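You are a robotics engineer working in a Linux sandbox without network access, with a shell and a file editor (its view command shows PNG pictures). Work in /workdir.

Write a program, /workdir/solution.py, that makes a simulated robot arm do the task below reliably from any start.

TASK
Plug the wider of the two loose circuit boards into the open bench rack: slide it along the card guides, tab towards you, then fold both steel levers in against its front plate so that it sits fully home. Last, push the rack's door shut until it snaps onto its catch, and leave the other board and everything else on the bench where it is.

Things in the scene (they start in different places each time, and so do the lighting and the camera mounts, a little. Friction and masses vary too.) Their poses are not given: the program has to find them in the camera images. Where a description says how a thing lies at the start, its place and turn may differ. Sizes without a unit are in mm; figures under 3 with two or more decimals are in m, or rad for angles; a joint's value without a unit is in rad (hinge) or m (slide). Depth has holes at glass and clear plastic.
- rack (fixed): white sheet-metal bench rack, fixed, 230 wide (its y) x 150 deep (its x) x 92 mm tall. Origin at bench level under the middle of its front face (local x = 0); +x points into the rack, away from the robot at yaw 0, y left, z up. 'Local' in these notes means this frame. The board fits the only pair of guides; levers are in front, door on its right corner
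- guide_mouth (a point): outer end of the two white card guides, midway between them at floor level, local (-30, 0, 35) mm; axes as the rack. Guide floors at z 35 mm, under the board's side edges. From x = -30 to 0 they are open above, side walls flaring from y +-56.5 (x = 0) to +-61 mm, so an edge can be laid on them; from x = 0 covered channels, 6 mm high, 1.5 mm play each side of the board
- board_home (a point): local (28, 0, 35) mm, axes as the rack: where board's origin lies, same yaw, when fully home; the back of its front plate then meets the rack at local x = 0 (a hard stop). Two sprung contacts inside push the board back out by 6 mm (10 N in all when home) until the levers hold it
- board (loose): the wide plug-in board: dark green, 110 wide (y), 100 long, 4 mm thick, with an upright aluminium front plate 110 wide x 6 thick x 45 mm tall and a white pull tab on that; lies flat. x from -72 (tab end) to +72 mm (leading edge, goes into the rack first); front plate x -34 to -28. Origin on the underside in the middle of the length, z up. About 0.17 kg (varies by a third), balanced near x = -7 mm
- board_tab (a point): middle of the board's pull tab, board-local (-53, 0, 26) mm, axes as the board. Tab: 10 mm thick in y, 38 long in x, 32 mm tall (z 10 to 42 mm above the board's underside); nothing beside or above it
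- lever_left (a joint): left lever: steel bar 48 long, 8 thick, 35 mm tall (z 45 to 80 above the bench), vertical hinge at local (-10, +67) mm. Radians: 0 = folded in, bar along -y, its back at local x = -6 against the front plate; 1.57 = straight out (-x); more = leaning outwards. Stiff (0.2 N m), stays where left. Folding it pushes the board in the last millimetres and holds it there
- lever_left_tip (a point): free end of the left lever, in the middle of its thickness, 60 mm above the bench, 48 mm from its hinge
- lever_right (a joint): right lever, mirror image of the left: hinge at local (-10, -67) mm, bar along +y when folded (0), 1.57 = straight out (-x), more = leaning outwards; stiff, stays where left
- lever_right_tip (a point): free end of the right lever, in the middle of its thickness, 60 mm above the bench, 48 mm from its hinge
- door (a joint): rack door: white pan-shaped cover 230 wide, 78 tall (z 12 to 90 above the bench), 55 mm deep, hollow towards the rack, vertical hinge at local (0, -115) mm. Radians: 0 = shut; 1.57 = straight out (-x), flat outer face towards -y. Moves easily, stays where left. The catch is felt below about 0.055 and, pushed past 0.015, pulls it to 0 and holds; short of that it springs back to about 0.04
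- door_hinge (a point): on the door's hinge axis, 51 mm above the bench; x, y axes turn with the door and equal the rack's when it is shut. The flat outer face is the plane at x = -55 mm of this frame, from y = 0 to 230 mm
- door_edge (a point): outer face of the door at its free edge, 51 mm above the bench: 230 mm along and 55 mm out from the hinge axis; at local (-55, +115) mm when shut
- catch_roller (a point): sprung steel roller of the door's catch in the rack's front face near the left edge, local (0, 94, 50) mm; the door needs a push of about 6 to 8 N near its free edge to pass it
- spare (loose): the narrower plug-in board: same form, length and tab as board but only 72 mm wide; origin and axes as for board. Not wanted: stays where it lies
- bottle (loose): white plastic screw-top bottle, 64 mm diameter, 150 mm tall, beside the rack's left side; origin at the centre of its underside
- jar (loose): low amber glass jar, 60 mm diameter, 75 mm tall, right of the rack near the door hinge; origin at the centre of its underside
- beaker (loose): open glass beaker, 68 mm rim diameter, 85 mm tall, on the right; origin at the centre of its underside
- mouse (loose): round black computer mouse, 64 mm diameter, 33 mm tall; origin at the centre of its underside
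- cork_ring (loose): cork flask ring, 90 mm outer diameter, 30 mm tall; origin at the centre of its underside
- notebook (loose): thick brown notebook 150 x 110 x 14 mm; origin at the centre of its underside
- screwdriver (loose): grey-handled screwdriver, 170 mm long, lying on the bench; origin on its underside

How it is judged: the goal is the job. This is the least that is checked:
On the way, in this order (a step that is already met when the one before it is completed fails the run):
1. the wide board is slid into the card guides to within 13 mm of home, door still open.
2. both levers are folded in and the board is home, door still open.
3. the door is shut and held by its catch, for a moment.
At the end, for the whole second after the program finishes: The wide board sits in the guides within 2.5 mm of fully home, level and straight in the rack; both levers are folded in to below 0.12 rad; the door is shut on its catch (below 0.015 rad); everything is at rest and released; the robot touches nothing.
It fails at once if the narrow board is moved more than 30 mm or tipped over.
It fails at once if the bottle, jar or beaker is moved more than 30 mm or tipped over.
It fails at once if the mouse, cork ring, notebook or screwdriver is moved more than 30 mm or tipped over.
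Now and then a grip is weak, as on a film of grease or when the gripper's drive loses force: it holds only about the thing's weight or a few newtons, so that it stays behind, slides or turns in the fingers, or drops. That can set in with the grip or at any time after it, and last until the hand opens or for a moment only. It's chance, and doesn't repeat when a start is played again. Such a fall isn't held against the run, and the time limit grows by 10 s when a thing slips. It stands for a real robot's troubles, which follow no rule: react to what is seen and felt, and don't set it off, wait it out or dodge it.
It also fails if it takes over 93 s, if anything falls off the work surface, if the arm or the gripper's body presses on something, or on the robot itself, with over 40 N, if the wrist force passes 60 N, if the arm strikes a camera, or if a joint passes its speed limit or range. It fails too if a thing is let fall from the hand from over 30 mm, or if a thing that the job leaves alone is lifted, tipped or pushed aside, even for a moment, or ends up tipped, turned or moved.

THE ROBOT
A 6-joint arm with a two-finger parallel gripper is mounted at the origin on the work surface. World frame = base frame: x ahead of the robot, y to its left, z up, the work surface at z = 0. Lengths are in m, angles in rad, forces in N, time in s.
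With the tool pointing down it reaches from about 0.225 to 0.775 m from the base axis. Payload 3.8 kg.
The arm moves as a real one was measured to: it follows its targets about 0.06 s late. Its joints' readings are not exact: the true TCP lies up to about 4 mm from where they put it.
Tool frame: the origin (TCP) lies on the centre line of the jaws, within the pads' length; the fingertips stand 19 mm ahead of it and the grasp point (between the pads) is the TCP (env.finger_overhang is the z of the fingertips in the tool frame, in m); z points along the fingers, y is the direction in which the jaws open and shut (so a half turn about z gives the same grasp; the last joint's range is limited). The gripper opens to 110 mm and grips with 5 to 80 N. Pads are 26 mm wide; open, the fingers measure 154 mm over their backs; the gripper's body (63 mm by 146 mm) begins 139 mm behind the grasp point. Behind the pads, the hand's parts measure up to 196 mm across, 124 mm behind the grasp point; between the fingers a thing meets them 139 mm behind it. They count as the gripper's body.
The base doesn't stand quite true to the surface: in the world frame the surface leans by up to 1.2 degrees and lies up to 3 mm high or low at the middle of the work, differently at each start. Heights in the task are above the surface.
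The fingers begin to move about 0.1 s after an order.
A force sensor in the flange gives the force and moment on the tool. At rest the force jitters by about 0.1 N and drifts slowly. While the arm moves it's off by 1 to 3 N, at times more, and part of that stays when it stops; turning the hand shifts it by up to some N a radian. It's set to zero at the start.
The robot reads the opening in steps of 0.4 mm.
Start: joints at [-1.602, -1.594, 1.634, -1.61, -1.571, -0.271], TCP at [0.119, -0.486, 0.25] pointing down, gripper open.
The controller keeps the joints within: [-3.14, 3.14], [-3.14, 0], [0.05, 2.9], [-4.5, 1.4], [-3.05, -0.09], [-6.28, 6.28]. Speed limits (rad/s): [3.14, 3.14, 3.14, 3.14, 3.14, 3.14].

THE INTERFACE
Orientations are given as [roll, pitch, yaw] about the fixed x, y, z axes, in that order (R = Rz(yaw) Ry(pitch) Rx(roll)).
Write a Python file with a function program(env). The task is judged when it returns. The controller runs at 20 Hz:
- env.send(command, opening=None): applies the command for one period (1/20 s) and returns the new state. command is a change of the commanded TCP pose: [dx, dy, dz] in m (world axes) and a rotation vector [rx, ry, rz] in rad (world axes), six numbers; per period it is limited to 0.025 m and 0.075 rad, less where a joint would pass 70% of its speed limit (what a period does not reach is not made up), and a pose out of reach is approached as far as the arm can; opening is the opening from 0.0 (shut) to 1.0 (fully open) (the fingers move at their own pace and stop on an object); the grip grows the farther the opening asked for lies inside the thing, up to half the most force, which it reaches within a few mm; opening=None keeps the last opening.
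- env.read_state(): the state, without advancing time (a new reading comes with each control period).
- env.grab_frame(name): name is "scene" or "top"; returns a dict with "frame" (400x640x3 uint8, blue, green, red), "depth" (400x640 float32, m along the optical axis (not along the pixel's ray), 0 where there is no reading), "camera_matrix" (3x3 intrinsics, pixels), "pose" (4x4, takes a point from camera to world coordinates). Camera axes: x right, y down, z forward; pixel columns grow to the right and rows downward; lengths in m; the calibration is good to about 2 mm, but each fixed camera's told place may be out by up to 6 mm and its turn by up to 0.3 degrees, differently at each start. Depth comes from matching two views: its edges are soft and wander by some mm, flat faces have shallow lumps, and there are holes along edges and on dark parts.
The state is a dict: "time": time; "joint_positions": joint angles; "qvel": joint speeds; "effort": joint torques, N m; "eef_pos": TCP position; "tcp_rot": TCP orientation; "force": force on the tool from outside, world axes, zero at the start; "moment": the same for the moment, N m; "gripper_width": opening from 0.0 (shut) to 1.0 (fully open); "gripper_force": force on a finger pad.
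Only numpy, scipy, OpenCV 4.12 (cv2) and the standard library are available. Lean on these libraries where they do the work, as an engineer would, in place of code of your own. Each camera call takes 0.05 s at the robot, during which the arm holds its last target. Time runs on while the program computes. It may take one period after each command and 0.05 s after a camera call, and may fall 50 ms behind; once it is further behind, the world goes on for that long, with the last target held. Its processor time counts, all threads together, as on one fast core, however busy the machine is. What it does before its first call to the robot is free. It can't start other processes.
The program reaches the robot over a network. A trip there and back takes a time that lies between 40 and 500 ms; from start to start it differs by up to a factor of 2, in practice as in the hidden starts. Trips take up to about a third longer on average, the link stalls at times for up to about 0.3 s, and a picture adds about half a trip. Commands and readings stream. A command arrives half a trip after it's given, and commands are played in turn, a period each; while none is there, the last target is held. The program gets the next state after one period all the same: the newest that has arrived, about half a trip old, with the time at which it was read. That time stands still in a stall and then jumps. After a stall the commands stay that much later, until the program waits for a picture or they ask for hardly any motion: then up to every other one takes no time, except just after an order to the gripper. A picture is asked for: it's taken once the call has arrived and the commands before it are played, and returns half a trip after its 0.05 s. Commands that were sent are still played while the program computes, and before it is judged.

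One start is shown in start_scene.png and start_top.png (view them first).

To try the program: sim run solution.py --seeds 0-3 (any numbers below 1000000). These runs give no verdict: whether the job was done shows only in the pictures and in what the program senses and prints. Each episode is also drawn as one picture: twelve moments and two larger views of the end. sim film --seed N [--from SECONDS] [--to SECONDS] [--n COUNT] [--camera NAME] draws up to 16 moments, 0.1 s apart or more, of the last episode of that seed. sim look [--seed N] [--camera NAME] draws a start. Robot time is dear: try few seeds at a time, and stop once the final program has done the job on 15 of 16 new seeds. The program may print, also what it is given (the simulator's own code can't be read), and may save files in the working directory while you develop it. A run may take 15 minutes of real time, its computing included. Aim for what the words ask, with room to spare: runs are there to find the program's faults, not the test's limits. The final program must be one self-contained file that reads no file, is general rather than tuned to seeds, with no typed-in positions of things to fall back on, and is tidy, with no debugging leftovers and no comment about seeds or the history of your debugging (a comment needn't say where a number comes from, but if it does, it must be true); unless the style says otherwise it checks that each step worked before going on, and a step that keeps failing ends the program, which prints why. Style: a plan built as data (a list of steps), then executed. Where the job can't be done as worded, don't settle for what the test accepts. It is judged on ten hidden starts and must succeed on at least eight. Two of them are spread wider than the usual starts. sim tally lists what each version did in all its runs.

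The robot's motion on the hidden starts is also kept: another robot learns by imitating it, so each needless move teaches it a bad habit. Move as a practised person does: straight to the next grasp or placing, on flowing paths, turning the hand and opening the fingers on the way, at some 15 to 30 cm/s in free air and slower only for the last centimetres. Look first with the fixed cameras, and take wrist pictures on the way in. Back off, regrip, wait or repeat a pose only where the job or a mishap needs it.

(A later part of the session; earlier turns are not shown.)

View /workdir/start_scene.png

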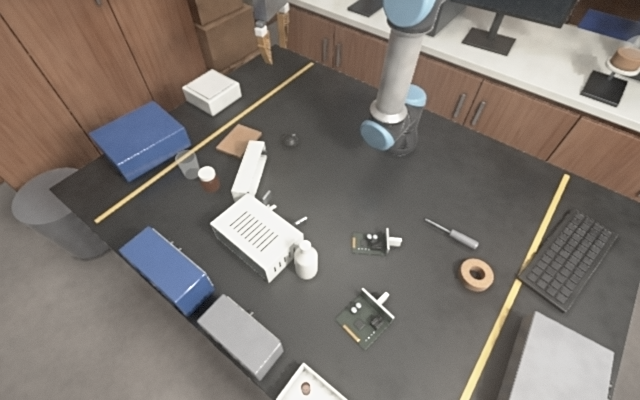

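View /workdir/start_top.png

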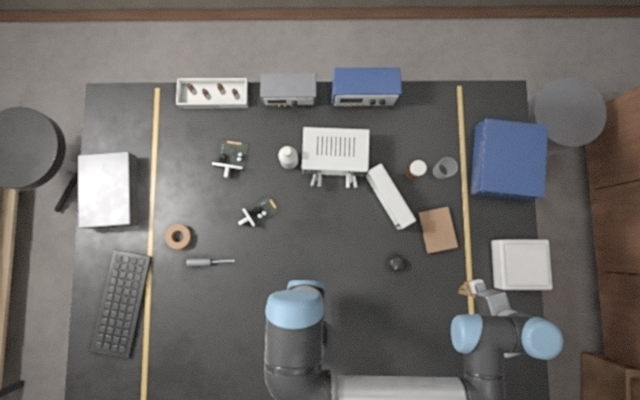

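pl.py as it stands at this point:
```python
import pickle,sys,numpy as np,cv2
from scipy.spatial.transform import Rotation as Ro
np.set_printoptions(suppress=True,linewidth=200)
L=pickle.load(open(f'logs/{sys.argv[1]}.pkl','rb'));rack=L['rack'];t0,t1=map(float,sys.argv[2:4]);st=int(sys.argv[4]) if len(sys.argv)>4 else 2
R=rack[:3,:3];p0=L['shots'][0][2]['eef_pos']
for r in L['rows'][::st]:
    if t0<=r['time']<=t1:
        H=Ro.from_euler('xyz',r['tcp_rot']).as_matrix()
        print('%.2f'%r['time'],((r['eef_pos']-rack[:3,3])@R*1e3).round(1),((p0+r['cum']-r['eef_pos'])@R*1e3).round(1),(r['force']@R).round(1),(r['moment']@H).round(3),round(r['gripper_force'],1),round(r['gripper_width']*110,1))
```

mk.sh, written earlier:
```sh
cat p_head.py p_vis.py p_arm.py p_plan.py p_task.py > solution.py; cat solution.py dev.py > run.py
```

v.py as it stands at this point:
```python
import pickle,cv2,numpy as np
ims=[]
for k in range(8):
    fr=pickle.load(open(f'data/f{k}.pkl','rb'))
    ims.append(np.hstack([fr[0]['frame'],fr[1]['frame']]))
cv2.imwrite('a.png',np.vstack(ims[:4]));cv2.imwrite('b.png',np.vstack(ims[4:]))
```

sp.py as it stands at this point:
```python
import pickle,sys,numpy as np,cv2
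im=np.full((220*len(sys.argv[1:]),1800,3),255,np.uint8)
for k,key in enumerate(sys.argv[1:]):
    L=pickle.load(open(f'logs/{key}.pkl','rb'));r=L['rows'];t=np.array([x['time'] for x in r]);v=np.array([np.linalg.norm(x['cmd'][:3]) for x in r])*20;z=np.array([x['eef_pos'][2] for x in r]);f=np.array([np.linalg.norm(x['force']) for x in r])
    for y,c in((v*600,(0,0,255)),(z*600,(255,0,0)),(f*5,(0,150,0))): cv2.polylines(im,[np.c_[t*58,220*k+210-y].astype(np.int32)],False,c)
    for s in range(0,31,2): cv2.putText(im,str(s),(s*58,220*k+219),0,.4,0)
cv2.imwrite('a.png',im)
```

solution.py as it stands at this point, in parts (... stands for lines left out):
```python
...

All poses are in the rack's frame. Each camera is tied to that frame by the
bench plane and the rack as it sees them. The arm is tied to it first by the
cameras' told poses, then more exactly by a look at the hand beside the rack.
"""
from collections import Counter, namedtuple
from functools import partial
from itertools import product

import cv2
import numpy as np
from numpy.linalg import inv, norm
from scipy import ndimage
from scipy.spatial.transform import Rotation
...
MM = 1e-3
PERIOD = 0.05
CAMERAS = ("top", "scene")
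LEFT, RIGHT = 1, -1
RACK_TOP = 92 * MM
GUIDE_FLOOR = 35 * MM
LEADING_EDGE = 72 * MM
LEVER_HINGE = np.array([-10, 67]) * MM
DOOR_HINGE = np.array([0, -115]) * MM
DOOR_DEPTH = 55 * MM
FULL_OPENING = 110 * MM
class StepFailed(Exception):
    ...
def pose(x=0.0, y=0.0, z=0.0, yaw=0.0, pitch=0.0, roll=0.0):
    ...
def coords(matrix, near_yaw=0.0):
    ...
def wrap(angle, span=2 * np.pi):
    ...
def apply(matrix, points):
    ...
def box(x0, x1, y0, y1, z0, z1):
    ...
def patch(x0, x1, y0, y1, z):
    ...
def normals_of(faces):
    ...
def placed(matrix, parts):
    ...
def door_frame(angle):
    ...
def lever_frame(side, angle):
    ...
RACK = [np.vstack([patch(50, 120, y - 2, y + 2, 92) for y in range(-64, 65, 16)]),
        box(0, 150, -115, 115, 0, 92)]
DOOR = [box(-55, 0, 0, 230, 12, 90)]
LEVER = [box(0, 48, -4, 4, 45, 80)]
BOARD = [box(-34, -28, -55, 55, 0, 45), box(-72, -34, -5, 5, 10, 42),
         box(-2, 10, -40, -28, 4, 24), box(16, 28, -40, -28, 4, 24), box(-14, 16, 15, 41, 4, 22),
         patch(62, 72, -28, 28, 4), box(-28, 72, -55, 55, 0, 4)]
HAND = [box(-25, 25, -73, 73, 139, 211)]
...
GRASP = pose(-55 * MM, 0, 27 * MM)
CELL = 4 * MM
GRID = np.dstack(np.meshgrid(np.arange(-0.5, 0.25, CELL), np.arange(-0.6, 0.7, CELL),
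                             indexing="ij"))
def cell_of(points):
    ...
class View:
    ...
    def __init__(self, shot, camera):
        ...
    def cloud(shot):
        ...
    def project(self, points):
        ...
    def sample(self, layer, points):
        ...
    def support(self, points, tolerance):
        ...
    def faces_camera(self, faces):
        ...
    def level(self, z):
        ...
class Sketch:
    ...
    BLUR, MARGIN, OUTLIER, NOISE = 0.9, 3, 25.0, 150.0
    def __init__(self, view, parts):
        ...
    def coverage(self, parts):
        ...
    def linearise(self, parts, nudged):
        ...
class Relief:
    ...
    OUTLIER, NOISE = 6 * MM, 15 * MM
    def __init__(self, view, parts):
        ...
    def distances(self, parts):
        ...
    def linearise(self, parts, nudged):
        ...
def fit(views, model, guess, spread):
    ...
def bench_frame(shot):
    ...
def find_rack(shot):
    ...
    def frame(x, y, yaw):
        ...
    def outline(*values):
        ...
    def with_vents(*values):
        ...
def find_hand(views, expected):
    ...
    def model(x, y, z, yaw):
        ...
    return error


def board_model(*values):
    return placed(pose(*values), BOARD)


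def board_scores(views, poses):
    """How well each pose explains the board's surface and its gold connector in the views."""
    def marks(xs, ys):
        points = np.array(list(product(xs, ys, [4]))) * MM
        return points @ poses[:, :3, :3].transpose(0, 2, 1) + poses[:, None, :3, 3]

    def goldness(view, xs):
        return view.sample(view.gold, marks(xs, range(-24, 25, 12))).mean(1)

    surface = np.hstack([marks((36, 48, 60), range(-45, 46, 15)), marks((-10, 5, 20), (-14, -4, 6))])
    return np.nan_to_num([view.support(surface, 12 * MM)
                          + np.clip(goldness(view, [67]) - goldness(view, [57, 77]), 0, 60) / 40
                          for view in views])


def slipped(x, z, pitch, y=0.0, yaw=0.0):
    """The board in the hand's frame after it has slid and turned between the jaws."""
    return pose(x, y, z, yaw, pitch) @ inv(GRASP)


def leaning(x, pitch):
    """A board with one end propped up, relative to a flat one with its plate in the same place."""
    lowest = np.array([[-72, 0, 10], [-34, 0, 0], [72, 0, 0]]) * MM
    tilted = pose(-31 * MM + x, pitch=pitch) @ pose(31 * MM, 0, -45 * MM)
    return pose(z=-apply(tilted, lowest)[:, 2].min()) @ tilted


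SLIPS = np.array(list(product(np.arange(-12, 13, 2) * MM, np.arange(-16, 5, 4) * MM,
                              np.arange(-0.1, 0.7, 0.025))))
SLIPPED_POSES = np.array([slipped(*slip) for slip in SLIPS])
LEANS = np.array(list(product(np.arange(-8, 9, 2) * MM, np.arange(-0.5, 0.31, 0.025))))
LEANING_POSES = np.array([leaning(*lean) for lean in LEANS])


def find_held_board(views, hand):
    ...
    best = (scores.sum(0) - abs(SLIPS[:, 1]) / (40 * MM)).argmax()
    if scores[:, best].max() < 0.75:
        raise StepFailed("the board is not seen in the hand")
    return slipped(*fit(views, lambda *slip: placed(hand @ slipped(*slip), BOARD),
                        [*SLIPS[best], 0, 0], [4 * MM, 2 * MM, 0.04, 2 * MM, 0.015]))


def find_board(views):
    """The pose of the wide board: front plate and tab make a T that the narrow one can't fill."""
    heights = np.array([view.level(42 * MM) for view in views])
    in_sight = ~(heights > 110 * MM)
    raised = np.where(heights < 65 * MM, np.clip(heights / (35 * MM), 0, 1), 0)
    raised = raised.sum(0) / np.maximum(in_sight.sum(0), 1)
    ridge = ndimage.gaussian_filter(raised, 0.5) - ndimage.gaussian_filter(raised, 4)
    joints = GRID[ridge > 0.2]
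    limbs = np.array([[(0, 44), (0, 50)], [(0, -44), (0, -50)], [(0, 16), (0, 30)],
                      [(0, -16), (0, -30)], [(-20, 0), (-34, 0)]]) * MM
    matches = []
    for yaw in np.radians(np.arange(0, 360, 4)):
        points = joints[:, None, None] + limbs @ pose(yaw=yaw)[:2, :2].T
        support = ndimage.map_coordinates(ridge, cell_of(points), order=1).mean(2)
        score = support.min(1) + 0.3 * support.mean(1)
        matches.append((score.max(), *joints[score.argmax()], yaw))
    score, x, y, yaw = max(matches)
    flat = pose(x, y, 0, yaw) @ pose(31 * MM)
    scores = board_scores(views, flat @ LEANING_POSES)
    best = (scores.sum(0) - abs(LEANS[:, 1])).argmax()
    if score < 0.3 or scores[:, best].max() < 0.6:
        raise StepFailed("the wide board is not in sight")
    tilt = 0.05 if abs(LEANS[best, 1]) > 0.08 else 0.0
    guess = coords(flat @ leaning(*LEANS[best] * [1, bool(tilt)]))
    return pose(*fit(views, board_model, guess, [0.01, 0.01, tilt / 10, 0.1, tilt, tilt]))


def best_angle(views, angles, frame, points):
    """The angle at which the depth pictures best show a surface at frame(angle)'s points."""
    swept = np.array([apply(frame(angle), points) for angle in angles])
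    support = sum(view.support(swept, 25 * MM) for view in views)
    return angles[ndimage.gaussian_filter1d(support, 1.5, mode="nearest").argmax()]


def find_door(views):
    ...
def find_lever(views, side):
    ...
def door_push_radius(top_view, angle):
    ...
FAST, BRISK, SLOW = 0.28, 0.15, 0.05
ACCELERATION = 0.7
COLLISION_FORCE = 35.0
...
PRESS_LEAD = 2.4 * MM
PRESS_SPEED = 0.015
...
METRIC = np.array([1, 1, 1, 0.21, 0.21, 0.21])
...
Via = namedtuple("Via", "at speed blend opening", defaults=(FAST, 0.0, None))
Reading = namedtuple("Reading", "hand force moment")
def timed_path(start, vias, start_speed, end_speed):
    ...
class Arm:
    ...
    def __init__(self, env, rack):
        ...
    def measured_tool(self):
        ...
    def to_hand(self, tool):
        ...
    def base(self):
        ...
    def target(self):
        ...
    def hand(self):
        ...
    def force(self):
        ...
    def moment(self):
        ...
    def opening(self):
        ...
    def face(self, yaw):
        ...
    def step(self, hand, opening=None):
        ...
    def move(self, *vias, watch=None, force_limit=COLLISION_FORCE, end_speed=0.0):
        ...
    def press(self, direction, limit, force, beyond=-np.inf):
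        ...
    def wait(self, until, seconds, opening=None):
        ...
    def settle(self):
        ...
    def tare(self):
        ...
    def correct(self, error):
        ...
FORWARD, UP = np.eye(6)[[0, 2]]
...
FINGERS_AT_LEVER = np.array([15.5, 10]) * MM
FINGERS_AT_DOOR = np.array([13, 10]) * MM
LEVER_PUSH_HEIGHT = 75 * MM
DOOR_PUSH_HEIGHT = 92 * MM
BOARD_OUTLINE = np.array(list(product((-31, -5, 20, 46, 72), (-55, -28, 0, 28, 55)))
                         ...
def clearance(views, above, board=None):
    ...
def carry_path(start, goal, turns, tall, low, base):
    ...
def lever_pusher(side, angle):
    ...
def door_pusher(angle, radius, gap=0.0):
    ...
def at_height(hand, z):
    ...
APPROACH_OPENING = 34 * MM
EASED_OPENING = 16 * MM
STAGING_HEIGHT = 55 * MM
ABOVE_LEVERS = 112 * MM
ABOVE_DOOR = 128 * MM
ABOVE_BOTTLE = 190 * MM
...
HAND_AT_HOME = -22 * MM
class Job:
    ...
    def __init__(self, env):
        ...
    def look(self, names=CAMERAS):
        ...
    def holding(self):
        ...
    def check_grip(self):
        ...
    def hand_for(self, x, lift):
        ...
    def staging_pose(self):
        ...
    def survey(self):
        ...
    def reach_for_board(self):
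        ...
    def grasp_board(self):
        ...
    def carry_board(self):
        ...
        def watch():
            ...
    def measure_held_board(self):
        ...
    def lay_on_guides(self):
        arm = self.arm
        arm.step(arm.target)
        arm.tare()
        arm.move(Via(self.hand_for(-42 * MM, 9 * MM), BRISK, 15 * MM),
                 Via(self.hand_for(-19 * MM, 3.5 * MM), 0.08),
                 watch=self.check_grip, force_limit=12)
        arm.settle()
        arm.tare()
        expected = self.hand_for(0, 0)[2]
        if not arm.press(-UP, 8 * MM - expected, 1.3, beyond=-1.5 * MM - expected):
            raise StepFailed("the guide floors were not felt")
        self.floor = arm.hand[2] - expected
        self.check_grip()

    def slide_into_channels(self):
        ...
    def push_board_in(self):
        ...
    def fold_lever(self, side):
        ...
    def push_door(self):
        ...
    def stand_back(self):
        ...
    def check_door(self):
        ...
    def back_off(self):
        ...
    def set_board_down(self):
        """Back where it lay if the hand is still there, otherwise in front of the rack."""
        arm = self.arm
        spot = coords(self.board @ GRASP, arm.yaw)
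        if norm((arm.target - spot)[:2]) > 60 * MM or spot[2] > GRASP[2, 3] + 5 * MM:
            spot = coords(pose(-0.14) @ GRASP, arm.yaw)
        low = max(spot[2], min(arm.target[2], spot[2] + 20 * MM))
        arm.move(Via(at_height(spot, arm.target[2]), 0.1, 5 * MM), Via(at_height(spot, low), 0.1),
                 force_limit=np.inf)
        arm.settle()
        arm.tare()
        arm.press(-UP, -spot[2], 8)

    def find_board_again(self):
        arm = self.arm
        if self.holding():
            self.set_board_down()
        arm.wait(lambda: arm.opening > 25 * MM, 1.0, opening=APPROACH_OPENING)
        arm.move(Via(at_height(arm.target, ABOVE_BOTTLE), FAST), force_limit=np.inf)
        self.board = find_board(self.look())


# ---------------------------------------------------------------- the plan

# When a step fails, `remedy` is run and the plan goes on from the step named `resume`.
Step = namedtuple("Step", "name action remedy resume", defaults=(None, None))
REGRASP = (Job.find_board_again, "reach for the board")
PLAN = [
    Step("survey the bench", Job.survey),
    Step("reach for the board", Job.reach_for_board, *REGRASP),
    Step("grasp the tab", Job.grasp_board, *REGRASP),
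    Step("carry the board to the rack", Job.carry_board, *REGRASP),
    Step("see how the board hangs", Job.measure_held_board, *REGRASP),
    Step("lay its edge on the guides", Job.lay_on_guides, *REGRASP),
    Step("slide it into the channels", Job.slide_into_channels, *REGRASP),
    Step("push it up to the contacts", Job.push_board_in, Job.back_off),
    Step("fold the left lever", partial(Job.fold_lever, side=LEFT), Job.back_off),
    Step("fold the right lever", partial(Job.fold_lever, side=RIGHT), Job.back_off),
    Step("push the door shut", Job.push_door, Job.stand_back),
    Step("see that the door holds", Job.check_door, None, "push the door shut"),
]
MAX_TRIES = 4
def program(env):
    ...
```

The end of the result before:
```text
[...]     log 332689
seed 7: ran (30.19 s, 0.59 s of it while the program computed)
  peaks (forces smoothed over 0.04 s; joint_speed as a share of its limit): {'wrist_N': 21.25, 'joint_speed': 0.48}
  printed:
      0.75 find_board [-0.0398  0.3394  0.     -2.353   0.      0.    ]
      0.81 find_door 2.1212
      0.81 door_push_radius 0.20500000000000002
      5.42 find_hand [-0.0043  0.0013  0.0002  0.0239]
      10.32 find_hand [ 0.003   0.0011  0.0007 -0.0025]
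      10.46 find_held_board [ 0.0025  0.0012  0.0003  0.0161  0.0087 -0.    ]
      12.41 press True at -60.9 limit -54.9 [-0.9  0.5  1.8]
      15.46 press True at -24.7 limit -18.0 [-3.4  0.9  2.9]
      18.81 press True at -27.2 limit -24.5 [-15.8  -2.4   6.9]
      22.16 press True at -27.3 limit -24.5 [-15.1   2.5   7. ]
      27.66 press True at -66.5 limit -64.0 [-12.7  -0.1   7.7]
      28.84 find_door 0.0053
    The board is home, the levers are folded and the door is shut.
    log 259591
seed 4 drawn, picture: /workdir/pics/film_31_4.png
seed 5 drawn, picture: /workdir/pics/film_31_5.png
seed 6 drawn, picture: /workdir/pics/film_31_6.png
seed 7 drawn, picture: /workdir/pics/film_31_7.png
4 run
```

```bash
cd /workdir; python3 - <<'E'
import pickle,cv2,numpy as np
L=pickle.load(open('logs/298884.pkl','rb'))
a,b=L['shots'][3][1],L['shots'][4][1]
cv2.imwrite('a.png',np.hstack([cv2.resize(a['frame'][80:280,160:400],None,fx=4,fy=4,interpolation=2),cv2.resize(b['frame'][140:340,230:470],None,fx=4,fy=4,interpolation=2)]))
E
sim tally | tail -3; python3 pl.py 293266 11.6 14.8 2
```

View /workdir/a.png

```text
version 9, runf.py: 5 runs, on seeds 0-4; peak wrist force 55 N, highest fall 55 mm, largest shift of a thing to be left alone 4 mm
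version 10, runf.py: 6 runs, on seeds 0-1,4-7; peak wrist force 24 N, highest fall 45 mm, largest shift of a thing to be left alone 1 mm
The program as it stands hasn't run.
11.69 [-145.3   -1.1   59.7] [ 4.  -0.   0.9] [ 3.2 -0.5  0.3] [ 0.104 -0.131  0.047] 40.0 7.8
11.78 [-142.6   -1.1   60.3] [ 4.3 -0.   0.7] [ 3.8 -0.6 -0.3] [ 0.064 -0.157  0.041] 40.0 7.8
11.89 [-139.4   -1.1   60.8] [4.1 0.  0.2] [-4.8 -1.1 -0.8] [0.109 2.165 0.016] 2.2 12.1
11.99 [-136.4   -1.1   61. ] [-3.9  0.  -0.2] [ 4.  -0.7  0.2] [ 0.015 -0.175  0.024] 0.0 12.4
12.08 [-139.    -1.2   60.8] [-8.2  0.2  0.1] [ 3.4 -0.7 -0.3] [0.026 0.012 0.026] 0.0 12.4
12.19 [-144.1   -1.    60.8] [-13.1   0.3   0. ] [ 5.1 -0.3  0.2] [ 0.019 -0.336  0.038] 0.0 12.4
12.29 [-153.4   -0.8   60.8] [-13.7   0.3   0.1] [ 4.2 -0.5 -0.5] [ 0.008 -0.201  0.05 ] 0.0 12.1
12.39 [-163.4   -0.6   60.8] [-13.6   0.3   0. ] [ 4.2 -0.9  0.5] [ 0.005 -0.174  0.035] 0.0 1.8
12.49 [-173.3   -0.3   60.8] [-13.6   0.3  -0. ] [ 4.2 -1.3 -0.2] [ 0.008 -0.195  0.027] 0.0 0.4
12.58 [-182.4   -0.1   60.8] [-11.2   0.2  -2.3] [ 4.3 -0.4 -0.2] [ 0.013 -0.165  0.035] 0.0 0.4
12.68 [-191.2    0.1   60.2] [ -3.    0.  -10.1] [ 4.  -0.4  0.9] [ 0.014 -0.022  0.044] 0.0 0.4
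12.78 [-194.     0.2   54.2] [-0.2 -0.  -7.6] [ 4.  -0.8  0.9] [ 0.019 -0.093  0.021] 0.0 0.4
12.89 [-194.3    0.1   47.4] [ 0.2  0.  -0.8] [ 4.  -0.2 -0.6] [ 0.004 -0.161  0.019] 0.0 0.4
12.99 [-194.3    0.1   46.5] [ 0.1  0.  -0.6] [ 4.  -0.6  0.5] [ 0.006 -0.179  0.031] 0.0 0.4
13.09 [-194.1    0.1   46.4] [-0.1 -0.  -2. ] [ 3.9 -0.7  0.7] [ 0.015 -0.191  0.035] 0.0 0.4
13.19 [-194.2    0.1   44.9] [-0.  -0.  -1.5] [ 3.7 -0.5  0.5] [ 0.012 -0.183  0.026] 0.0 0.4
13.28 [-194.2    0.1   43.9] [ 0.   0.  -1.9] [ 4.  -0.1  0.9] [ 0.009 -0.184  0.028] 0.0 0.4
13.39 [-194.2    0.1   42.5] [-0.  -0.  -1.6] [ 4.  -0.1  0.5] [ 0.008 -0.174  0.027] 0.0 0.4
13.48 [-194.2    0.1   41.4] [ 0.   0.  -1.8] [ 3.9 -0.4  0.3] [ 0.016 -0.168  0.038] 0.0 0.4
13.59 [-194.2    0.1   40. ] [-0.  -0.  -1.7] [ 3.8 -0.3  0.4] [-0.001 -0.16   0.025] 0.0 0.4
13.69 [-194.2    0.1   38.8] [-0.  -0.  -1.8] [ 4.1 -0.1  0.4] [ 0.006 -0.18   0.032] 0.0 0.4
13.79 [-194.2    0.1   37.5] [-0.  -0.  -1.6] [ 4.1 -0.7  0.1] [ 0.009 -0.171  0.014] 0.0 0.4
13.88 [-194.2    0.1   36.4] [ 0.  -0.  -1.9] [ 4.  -0.4  0.3] [ 0.018 -0.173  0.037] 0.0 0.4
13.99 [-194.2    0.1   35. ] [-0.  -0.  -1.7] [ 4.3 -0.4  0.3] [ 0.012 -0.183  0.031] 0.0 0.4
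14.08 [-194.2    0.1   33.9] [-0.  -0.  -1.9] [ 4.4 -0.3  0.6] [ 0.022 -0.185  0.038] 0.0 0.4
14.19 [-194.2    0.1   32.4] [-0.  -0.  -1.7] [ 4.3 -0.5  0.4] [ 0.003 -0.173  0.033] 0.0 0.4
14.29 [-194.2    0.1   31.2] [-0.  -0.  -1.7] [ 4.  -0.7 -0. ] [ 0.007 -0.178  0.03 ] 0.0 0.4
14.38 [-194.2    0.1   30. ] [ 0.  -0.  -1.8] [ 3.9 -0.4  0.5] [ 0.005 -0.149  0.046] 0.0 0.4
14.49 [-194.2    0.1   28.6] [-0.   0.  -1.8] [ 3.8 -0.6  0.6] [ 0.    -0.174  0.02 ] 0.0 0.4
14.59 [-194.2    0.1   27.4] [-0.  -0.  -1.8] [ 3.9 -0.8  0.6] [ 0.01  -0.176  0.037] 0.0 0.4
14.69 [-194.2    0.1   26.1] [-0.   0.  -0.6] [ 3.9 -0.5  0.3] [ 0.013 -0.176  0.034] 0.0 0.4
14.79 [-194.2    0.1   25.4] [ 0. -0.  0.] [ 4.  -0.6  0.1] [ 0.014 -0.174  0.026] 0.0 0.4
```

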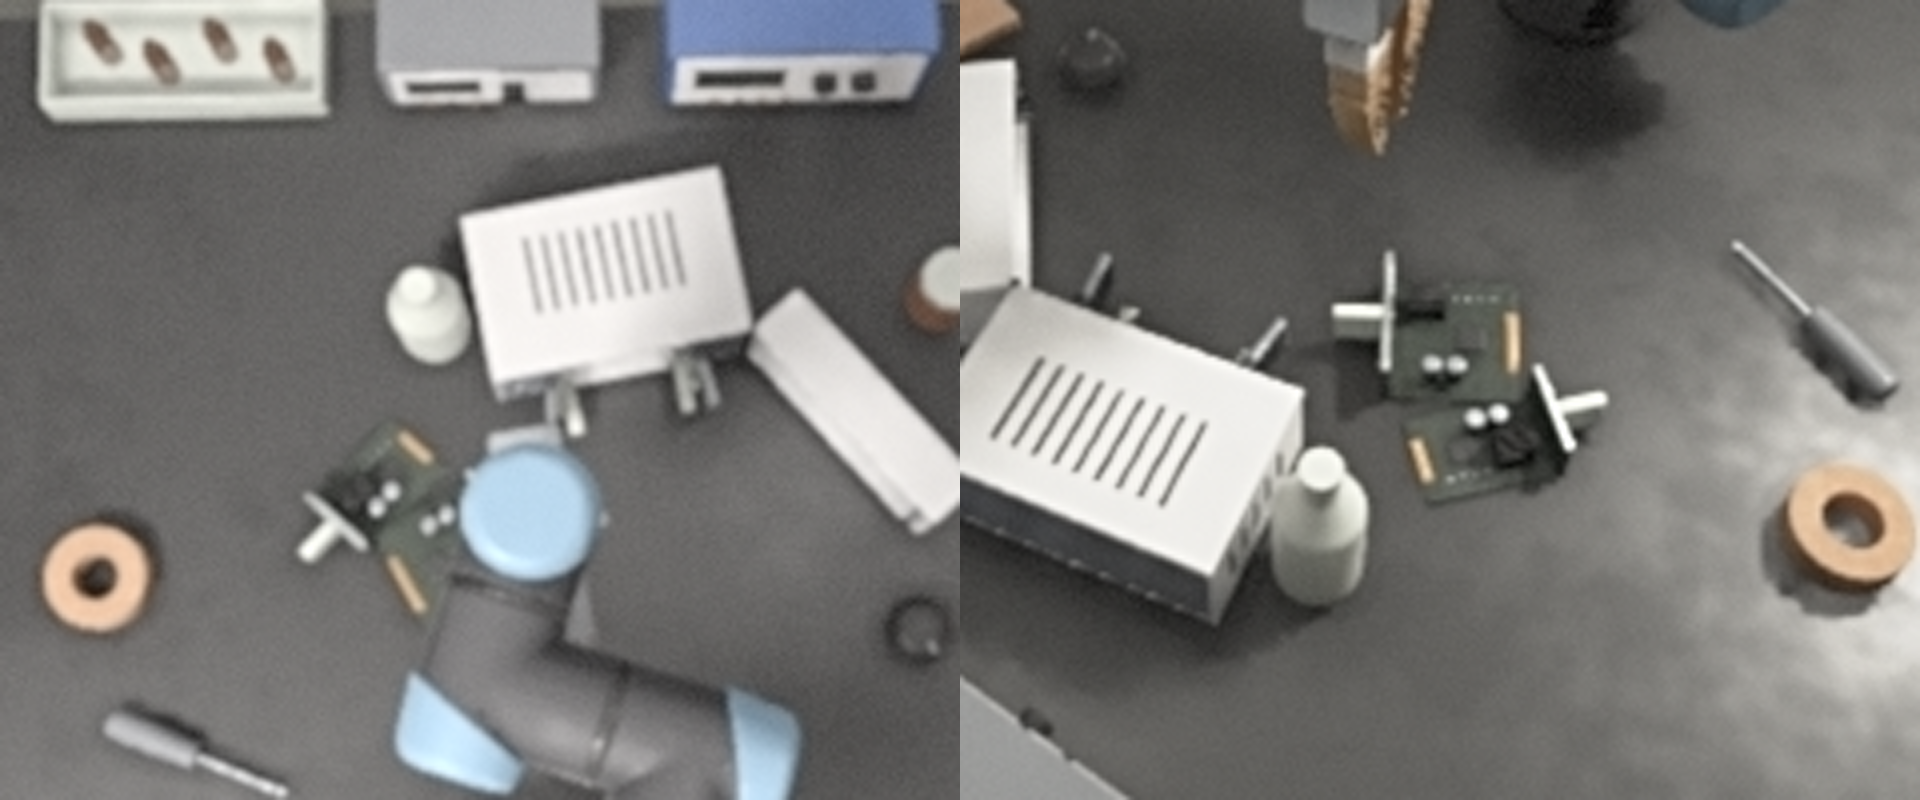

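```bash
cd /workdir; cat > t7.py <<'E'
src=open('solution.py').read().replace("    if score < ","    print('score',score,x,y,yaw,scores[:,best],LEANS[best]);global R;R=(raised,ridge)\n    if score < ")
exec(src)
import pickle
np.set_printoptions(suppress=True,precision=3,linewidth=200)
L=pickle.load(open('logs/298884.pkl','rb'))
for i in (3,5,7):
  vs=[View(s[1],c) for s,c in zip(L['shots'][i:i+2],L['cams'])]
  for v in (vs,vs[1:]):
    try: print(coords(find_board(v)))
    except StepFailed as e: print(e)
    if v is vs: cv2.imwrite('a.png',cv2.resize(np.hstack([R[0],R[1]+.3])[::-1,::-1]*255,None,fx=3,fy=3,interpolation=0).clip(0,255).astype(np.uint8))
E
python3 t7.py
```

View /workdir/a.png

```text
score 0.33336546543952966 0.056000000000000494 0.11200000000000065 4.747295565424577 [0.    0.006] [-0.006  0.   ]
the wide board is not in sight
score 0.3976650427882936 0.10400000000000054 0.11600000000000066 4.747295565424577 [0.085] [-0.002  0.   ]
the wide board is not in sight
score 0.3255267847372922 0.056000000000000494 0.11600000000000066 4.6774823953448035 [0.054 0.   ] [0.006 0.   ]
the wide board is not in sight
score 0.4575656942224708 0.10400000000000054 0.11600000000000066 4.6774823953448035 [0.04] [0.006 0.   ]
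the wide board is not in sight
score 0.4401181967112128 0.056000000000000494 0.11200000000000065 4.747295565424577 [0.027 0.001] [-0.002  0.   ]
the wide board is not in sight
score 0.34276979621098475 0.10800000000000054 0.11600000000000066 4.747295565424577 [0.088] [-0.006  0.   ]
the wide board is not in sight
```

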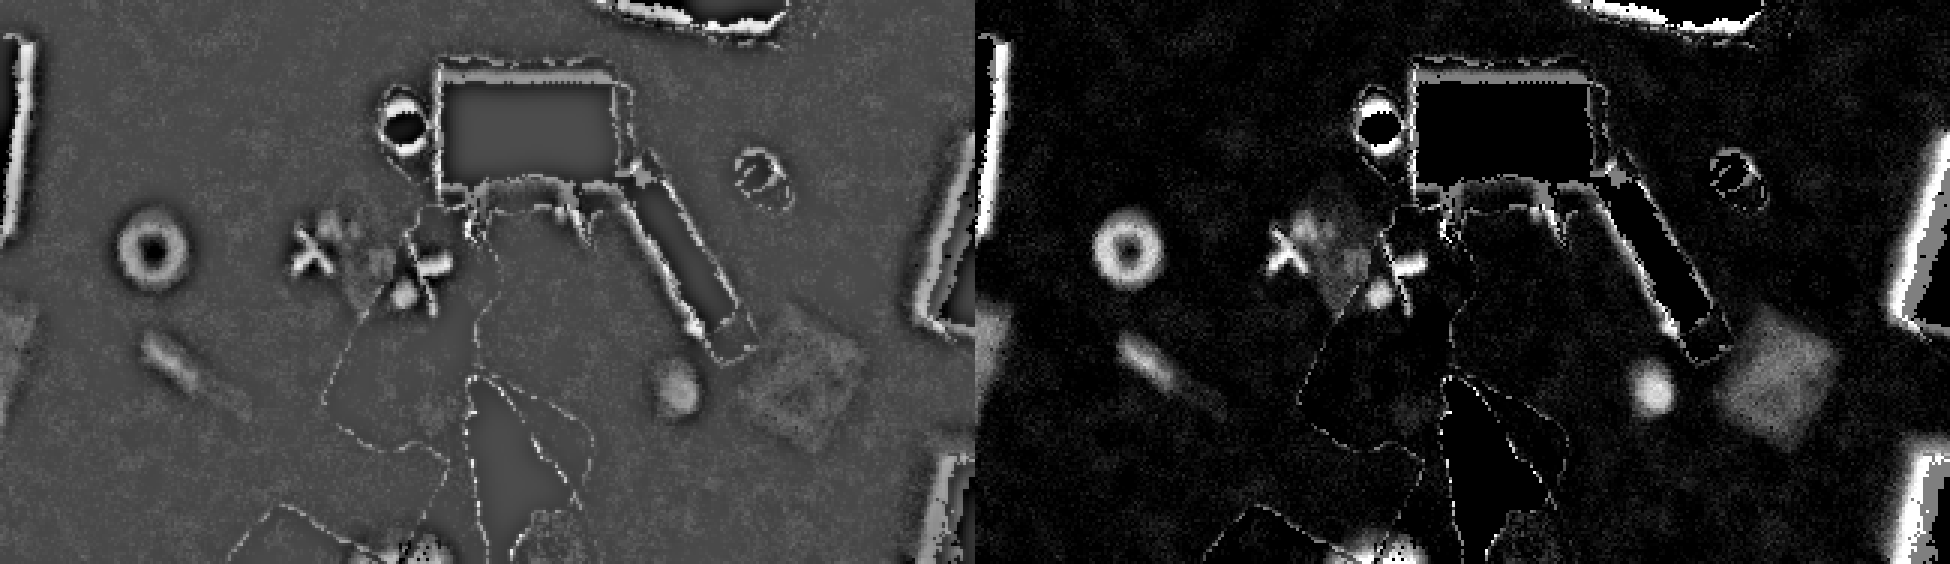

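```bash
cd /workdir; python3 - <<'E'
v=open('p_vis.py').read()
a=v.index('def board_scores');b=v.index('def slipped')
v=v[:a]+'''def board_marks(poses, xs, ys):
    """A grid of points, given in mm, on the board's surface for each of the poses."""
    points = np.array(list(product(xs, ys, [4]))) * MM
    return points @ poses[:, :3, :3].transpose(0, 2, 1) + poses[:, None, :3, 3]


def connector_contrast(view, poses, ys):
    """How much more golden the connector's place is than the strips beside it."""
    on, beside = (view.sample(view.gold, board_marks(poses, xs, ys)).mean(1)
                  for xs in ([67], [57, 77]))
    return np.nan_to_num(on - beside)


def board_scores(views, poses):
    """How well each pose explains the board's surface and its gold connector, view by view."""
    surface = np.hstack([board_marks(poses, (36, 48, 60), range(-45, 46, 15)),
                         board_marks(poses, (-10, 5, 20), (-14, -4, 6))])
    return np.array([view.support(surface, 12 * MM)
                     + np.clip(connector_contrast(view, poses, range(-24, 25, 12)), 0, 60) / 40
                     for view in views])


def shows_wide_connector(view, board):
    middle, *ends = (connector_contrast(view, board[None], ys)[0]
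                     for ys in ((-8, 0, 8), (21, 23), (-21, -23)))
    return middle > 12 and min(ends) > 0.55 * middle


'''+v[b:]
a=v.index('def find_board(');b=v.index('def best_angle')
v=v[:a]+'''def board_candidates(views):
    """Flat poses at which the depth shows the T of a wide front plate and its tab, best first."""
    heights = np.array([view.level(42 * MM) for view in views])
    raised = np.where(heights < 65 * MM, np.clip(heights / (35 * MM), 0, 1), 0).sum(0)
    raised /= np.maximum((~(heights > 110 * MM)).sum(0), 1)
    ridge = ndimage.gaussian_filter(raised, 0.6) - ndimage.gaussian_filter(raised, 4)
    joints = GRID[(ridge > 0.2) & ndimage.binary_erosion(~(heights > 65 * MM).all(0), iterations=2)]
    limbs = np.array([[(0, 44), (0, 50)], [(0, -44), (0, -50)], [(0, 16), (0, 30)],
                      [(0, -16), (0, -30)], [(-20, 0), (-34, 0)]]) * MM
    poses, scores = [], []
    for yaw in np.radians(np.arange(0, 360, 4)):
        points = joints[:, None, None] + limbs @ pose(yaw=yaw)[:2, :2].T
        support = ndimage.map_coordinates(ridge, cell_of(points), order=1).mean(2)
        score = support.min(1) + 0.5 * support.mean(1)
        for index in score.argsort()[-5:]:
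            poses.append(pose(*joints[index], 0, yaw) @ PLATE_TO_ORIGIN)
            scores.append(score[index])
    poses = np.array(poses)
    poses = poses[np.argsort(-np.array(scores) - 0.2 * board_scores(views, poses).max(0))]
    while len(poses):
        yield poses[0]
        poses = poses[norm(poses[:, :2, 3] - poses[0, :2, 3], axis=1) > 10 * MM]


def find_board(views):
    """The pose of the wide board, lying flat or, after a fall, with one end propped up."""
    for flat in islice(board_candidates(views), 6):
        scores = board_scores(views, flat @ LEANING_POSES)
        x, pitch = LEANS[(scores.sum(0) - abs(LEANS[:, 1])).argmax()]
        pitch, tilt = (pitch, 0.05) if abs(pitch) > 0.08 else (0.0, 0.0)
        board = pose(*fit(views, board_model, coords(flat @ leaning(x, pitch)),
                          [0.01, 0.01, tilt / 10, 0.1, tilt, tilt]))
        if any(shows_wide_connector(view, board) for view in views):
            return board
    raise StepFailed("the wide board is not in sight")


'''+v[b:]
v=v.replace("SLIPS = np.array","PLATE_TO_ORIGIN = pose(31 * MM)\nSLIPS = np.array")
v=v.replace("tilted = pose(-31 * MM + x, pitch=pitch) @ pose(31 * MM, 0, -45 * MM)","tilted = inv(PLATE_TO_ORIGIN) @ pose(x, pitch=pitch) @ pose(z=-45 * MM) @ PLATE_TO_ORIGIN")
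open('p_vis.py','w').write(v)
h=open('p_head.py').read().replace("import product","import islice, product");open('p_head.py','w').write(h)
s=open('p_task.py').read()
s=s.replace('''        self.board = find_board(self.look())
''','''        try:
            self.board = find_board(self.look())
        except StepFailed:
            # The arm may hide it: look again from the door's side.
            arm.move(Via(np.r_[-0.18, -0.25, ABOVE_BOTTLE, arm.yaw, 0, 0], FAST))
            self.board = find_board(self.look())
''')
s=s.replace('''        arm.settle()
        arm.tare()
        arm.press(-UP, -spot[2], 8)
''','''        arm.settle()
        arm.tare()
        if self.holding():
            arm.press(-UP, -spot[2], 8)
''')
open('p_task.py','w').write(s)
E
sh mk.sh; cat > t8.py <<'E'
exec(open('solution.py').read())
import pickle,glob,time
np.set_printoptions(suppress=True,precision=3,linewidth=200)
_s=shows_wide_connector;LOG=[]
def shows_wide_connector(v,b):
    LOG.append(np.array([connector_contrast(v,b[None],ys)[0] for ys in ((-8,0,8),(21,23),(-21,-23))]).round().astype(int).tolist());return _s(v,b)
def go(tag,vs,n=3):
    for name,v in (('both',vs),('scene',vs[1:]),('top',vs[:1]))[:n]:
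        LOG.clear();t=time.time()
        try: r=coords(find_board(v))
        except StepFailed as e: r='none'
        print(tag,name,r,'%.2f'%(time.time()-t),LOG)
for k in range(8):
    fr=pickle.load(open(f'data/f{k}.pkl','rb'))[2:]
    vs=[View(f,inv(find_rack(f))@f['pose']) for f in fr];go(k,vs)
    b=find_board(vs)
    for v in vs:
        m=np.zeros(v.height.shape,np.uint8);cv2.fillConvexPoly(m,cv2.convexHull(v.project(apply(b,box(-78,76,-60,60,0,48).reshape(-1,3))).astype(np.int32)),1)
        v.height[m>0]=0;v.gold[m>0]=0
    go('  without wide',vs,1)
for key,idx in(('298884',(3,5,7)),('293266',(5,))):
  L=pickle.load(open(f'logs/{key}.pkl','rb'))
  for i in idx: go(key,[View(s[1],c) for s,c in zip(L['shots'][i:i+2],L['cams'])],2)
E
OMP_NUM_THREADS=1 python3 t8.py
```

```text
0 both [-0.201  0.321  0.    -2.313  0.     0.   ] 0.16 [[22, 15, 17]]
0 scene [-0.201  0.321  0.    -2.313  0.     0.   ] 0.10 [[24, 20, 21]]
0 top [-0.203  0.32   0.    -2.314  0.     0.   ] 0.14 [[21, 17, 16]]
  without wide both none 0.62 [[22, 5, 10], [27, 8, 8], [0, 0, 0], [0, 0, 0], [0, 0, 0], [0, 0, 0], [0, 0, 0], [0, 0, 0], [-1, 0, 0], [0, 0, 0], [0, 0, 0], [0, 0, 0]]
1 both [0.077 0.321 0.    2.176 0.    0.   ] 0.16 [[17, 17, 14]]
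1 scene [0.077 0.321 0.    2.175 0.    0.   ] 0.13 [[25, 22, 22]]
1 top [0.076 0.32  0.    2.193 0.    0.   ] 0.12 [[20, 15, 15]]
  without wide both [-0.44  -0.528  0.     1.365  0.     0.   ] 0.24 [[0, 0, 0], [0, 0, 0], [23, 27, 19]]
2 both [-0.077  0.352  0.     1.386  0.     0.   ] 0.19 [[20, 14, 14]]
2 scene [-0.077  0.352  0.     1.383  0.     0.   ] 0.13 [[23, 23, 26]]
2 top [-0.078  0.35   0.     1.399  0.     0.   ] 0.14 [[17, 15, 17]]
  without wide both none 0.60 [[0, 0, 0], [0, 0, 0], [0, 0, 0], [0, 0, 0], [0, 0, 0], [0, 0, 0], [22, 8, 10], [27, 8, 14], [0, 0, 0], [0, 3, 0], [0, 0, 0], [0, 0, 0]]
3 both [-0.045  0.37   0.     0.016  0.     0.   ] 0.18 [[19, 14, 13]]
3 scene [-0.044  0.37   0.     0.019  0.     0.   ] 0.14 [[32, 27, 25]]
3 top [-0.045  0.371  0.     0.007  0.     0.   ] 0.13 [[19, 14, 13]]
  without wide both [-0.424 -0.527  0.     1.587  0.     0.   ] 0.17 [[22, 21, 24]]
4 both [-0.108  0.306  0.    -1.856  0.     0.   ] 0.18 [[16, 13, 17]]
4 scene [-0.108  0.307  0.    -1.855  0.     0.   ] 0.12 [[21, 21, 15]]
4 top [-0.109  0.304  0.    -1.86   0.     0.   ] 0.13 [[14, 12, 12]]
  without wide both none 0.61 [[0, 0, 0], [0, 0, 0], [0, 0, 0], [0, 0, 0], [0, 0, 0], [0, 0, 0], [0, 0, 0], [0, 0, 0], [0, 0, 0], [0, 0, 0], [-1, -1, 0], [0, 0, 0]]
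5 both [-0.11   0.156  0.     0.769  0.     0.   ] 0.18 [[17, 12, 13]]
5 scene [-0.11   0.156  0.     0.765  0.     0.   ] 0.12 [[25, 22, 21]]
5 top [-0.113  0.154  0.     0.781  0.     0.   ] 0.14 [[17, 13, 15]]
  without wide both none 0.58 [[0, 0, 1], [0, 0, 0], [0, 0, 0], [1, 0, 0], [0, 0, 0], [0, 0, 0], [0, 0, 0], [0, 0, 0], [0, 0, 0], [0, 1, 1], [0, 0, 0], [1, 2, 2]]
6 both [-0.026  0.307  0.    -2.889  0.     0.   ] 0.16 [[16, 14, 16]]
6 scene [-0.027  0.495  0.     1.751  0.     0.   ] 0.17 [[14, 5, 12], [42, 41, 40]]
6 top [-0.027  0.306  0.    -2.875  0.     0.   ] 0.10 [[19, 14, 13]]
  without wide both [-0.035  0.492  0.     1.748  0.     0.   ] 0.17 [[23, 18, 26]]
7 both [-0.04   0.339  0.    -2.353  0.     0.   ] 0.16 [[20, 15, 13]]
7 scene [-0.04   0.34   0.    -2.353  0.     0.   ] 0.12 [[24, 21, 20]]
7 top [-0.041  0.339  0.    -2.357  0.     0.   ] 0.12 [[19, 14, 16]]
  without wide both none 0.59 [[0, 0, 0], [0, 0, 0], [0, 0, 0], [0, 0, 0], [0, 0, 0], [0, 0, 0], [21, 13, 4], [26, 16, 5], [0, 0, 0], [0, 0, 0], [0, 0, 0], [0, 0, 0]]
298884 both [-0.128  0.166  0.     1.918  0.     0.   ] 0.16 [[21, 16, 17]]
298884 scene [-0.128  0.167  0.     1.918  0.     0.   ] 0.11 [[24, 22, 21]]
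298884 both [-0.128  0.167  0.     1.92   0.     0.   ] 0.16 [[21, 16, 17]]
298884 scene [-0.128  0.167  0.     1.918  0.     0.   ] 0.11 [[24, 22, 21]]
298884 both [-0.128  0.167  0.     1.92   0.     0.   ] 0.16 [[21, 16, 17]]
298884 scene [-0.128  0.166  0.     1.921  0.     0.   ] 0.11 [[24, 22, 18]]
293266 both [-0.092  0.001  0.014  0.016 -0.353  0.01 ] 0.18 [[19, 13, 17]]
293266 scene none 0.35 [[8, 8, 6], [9, 10, 6], [0, 0, 0], [0, 0, 0], [0, 0, 0], [0, 0, 0]]
<string>:169: RuntimeWarning: Mean of empty slice.
numpy/_core/_methods.py:144: RuntimeWarning: invalid value encountered in scalar divide
  ret = ret.dtype.type(ret / rcount)
```

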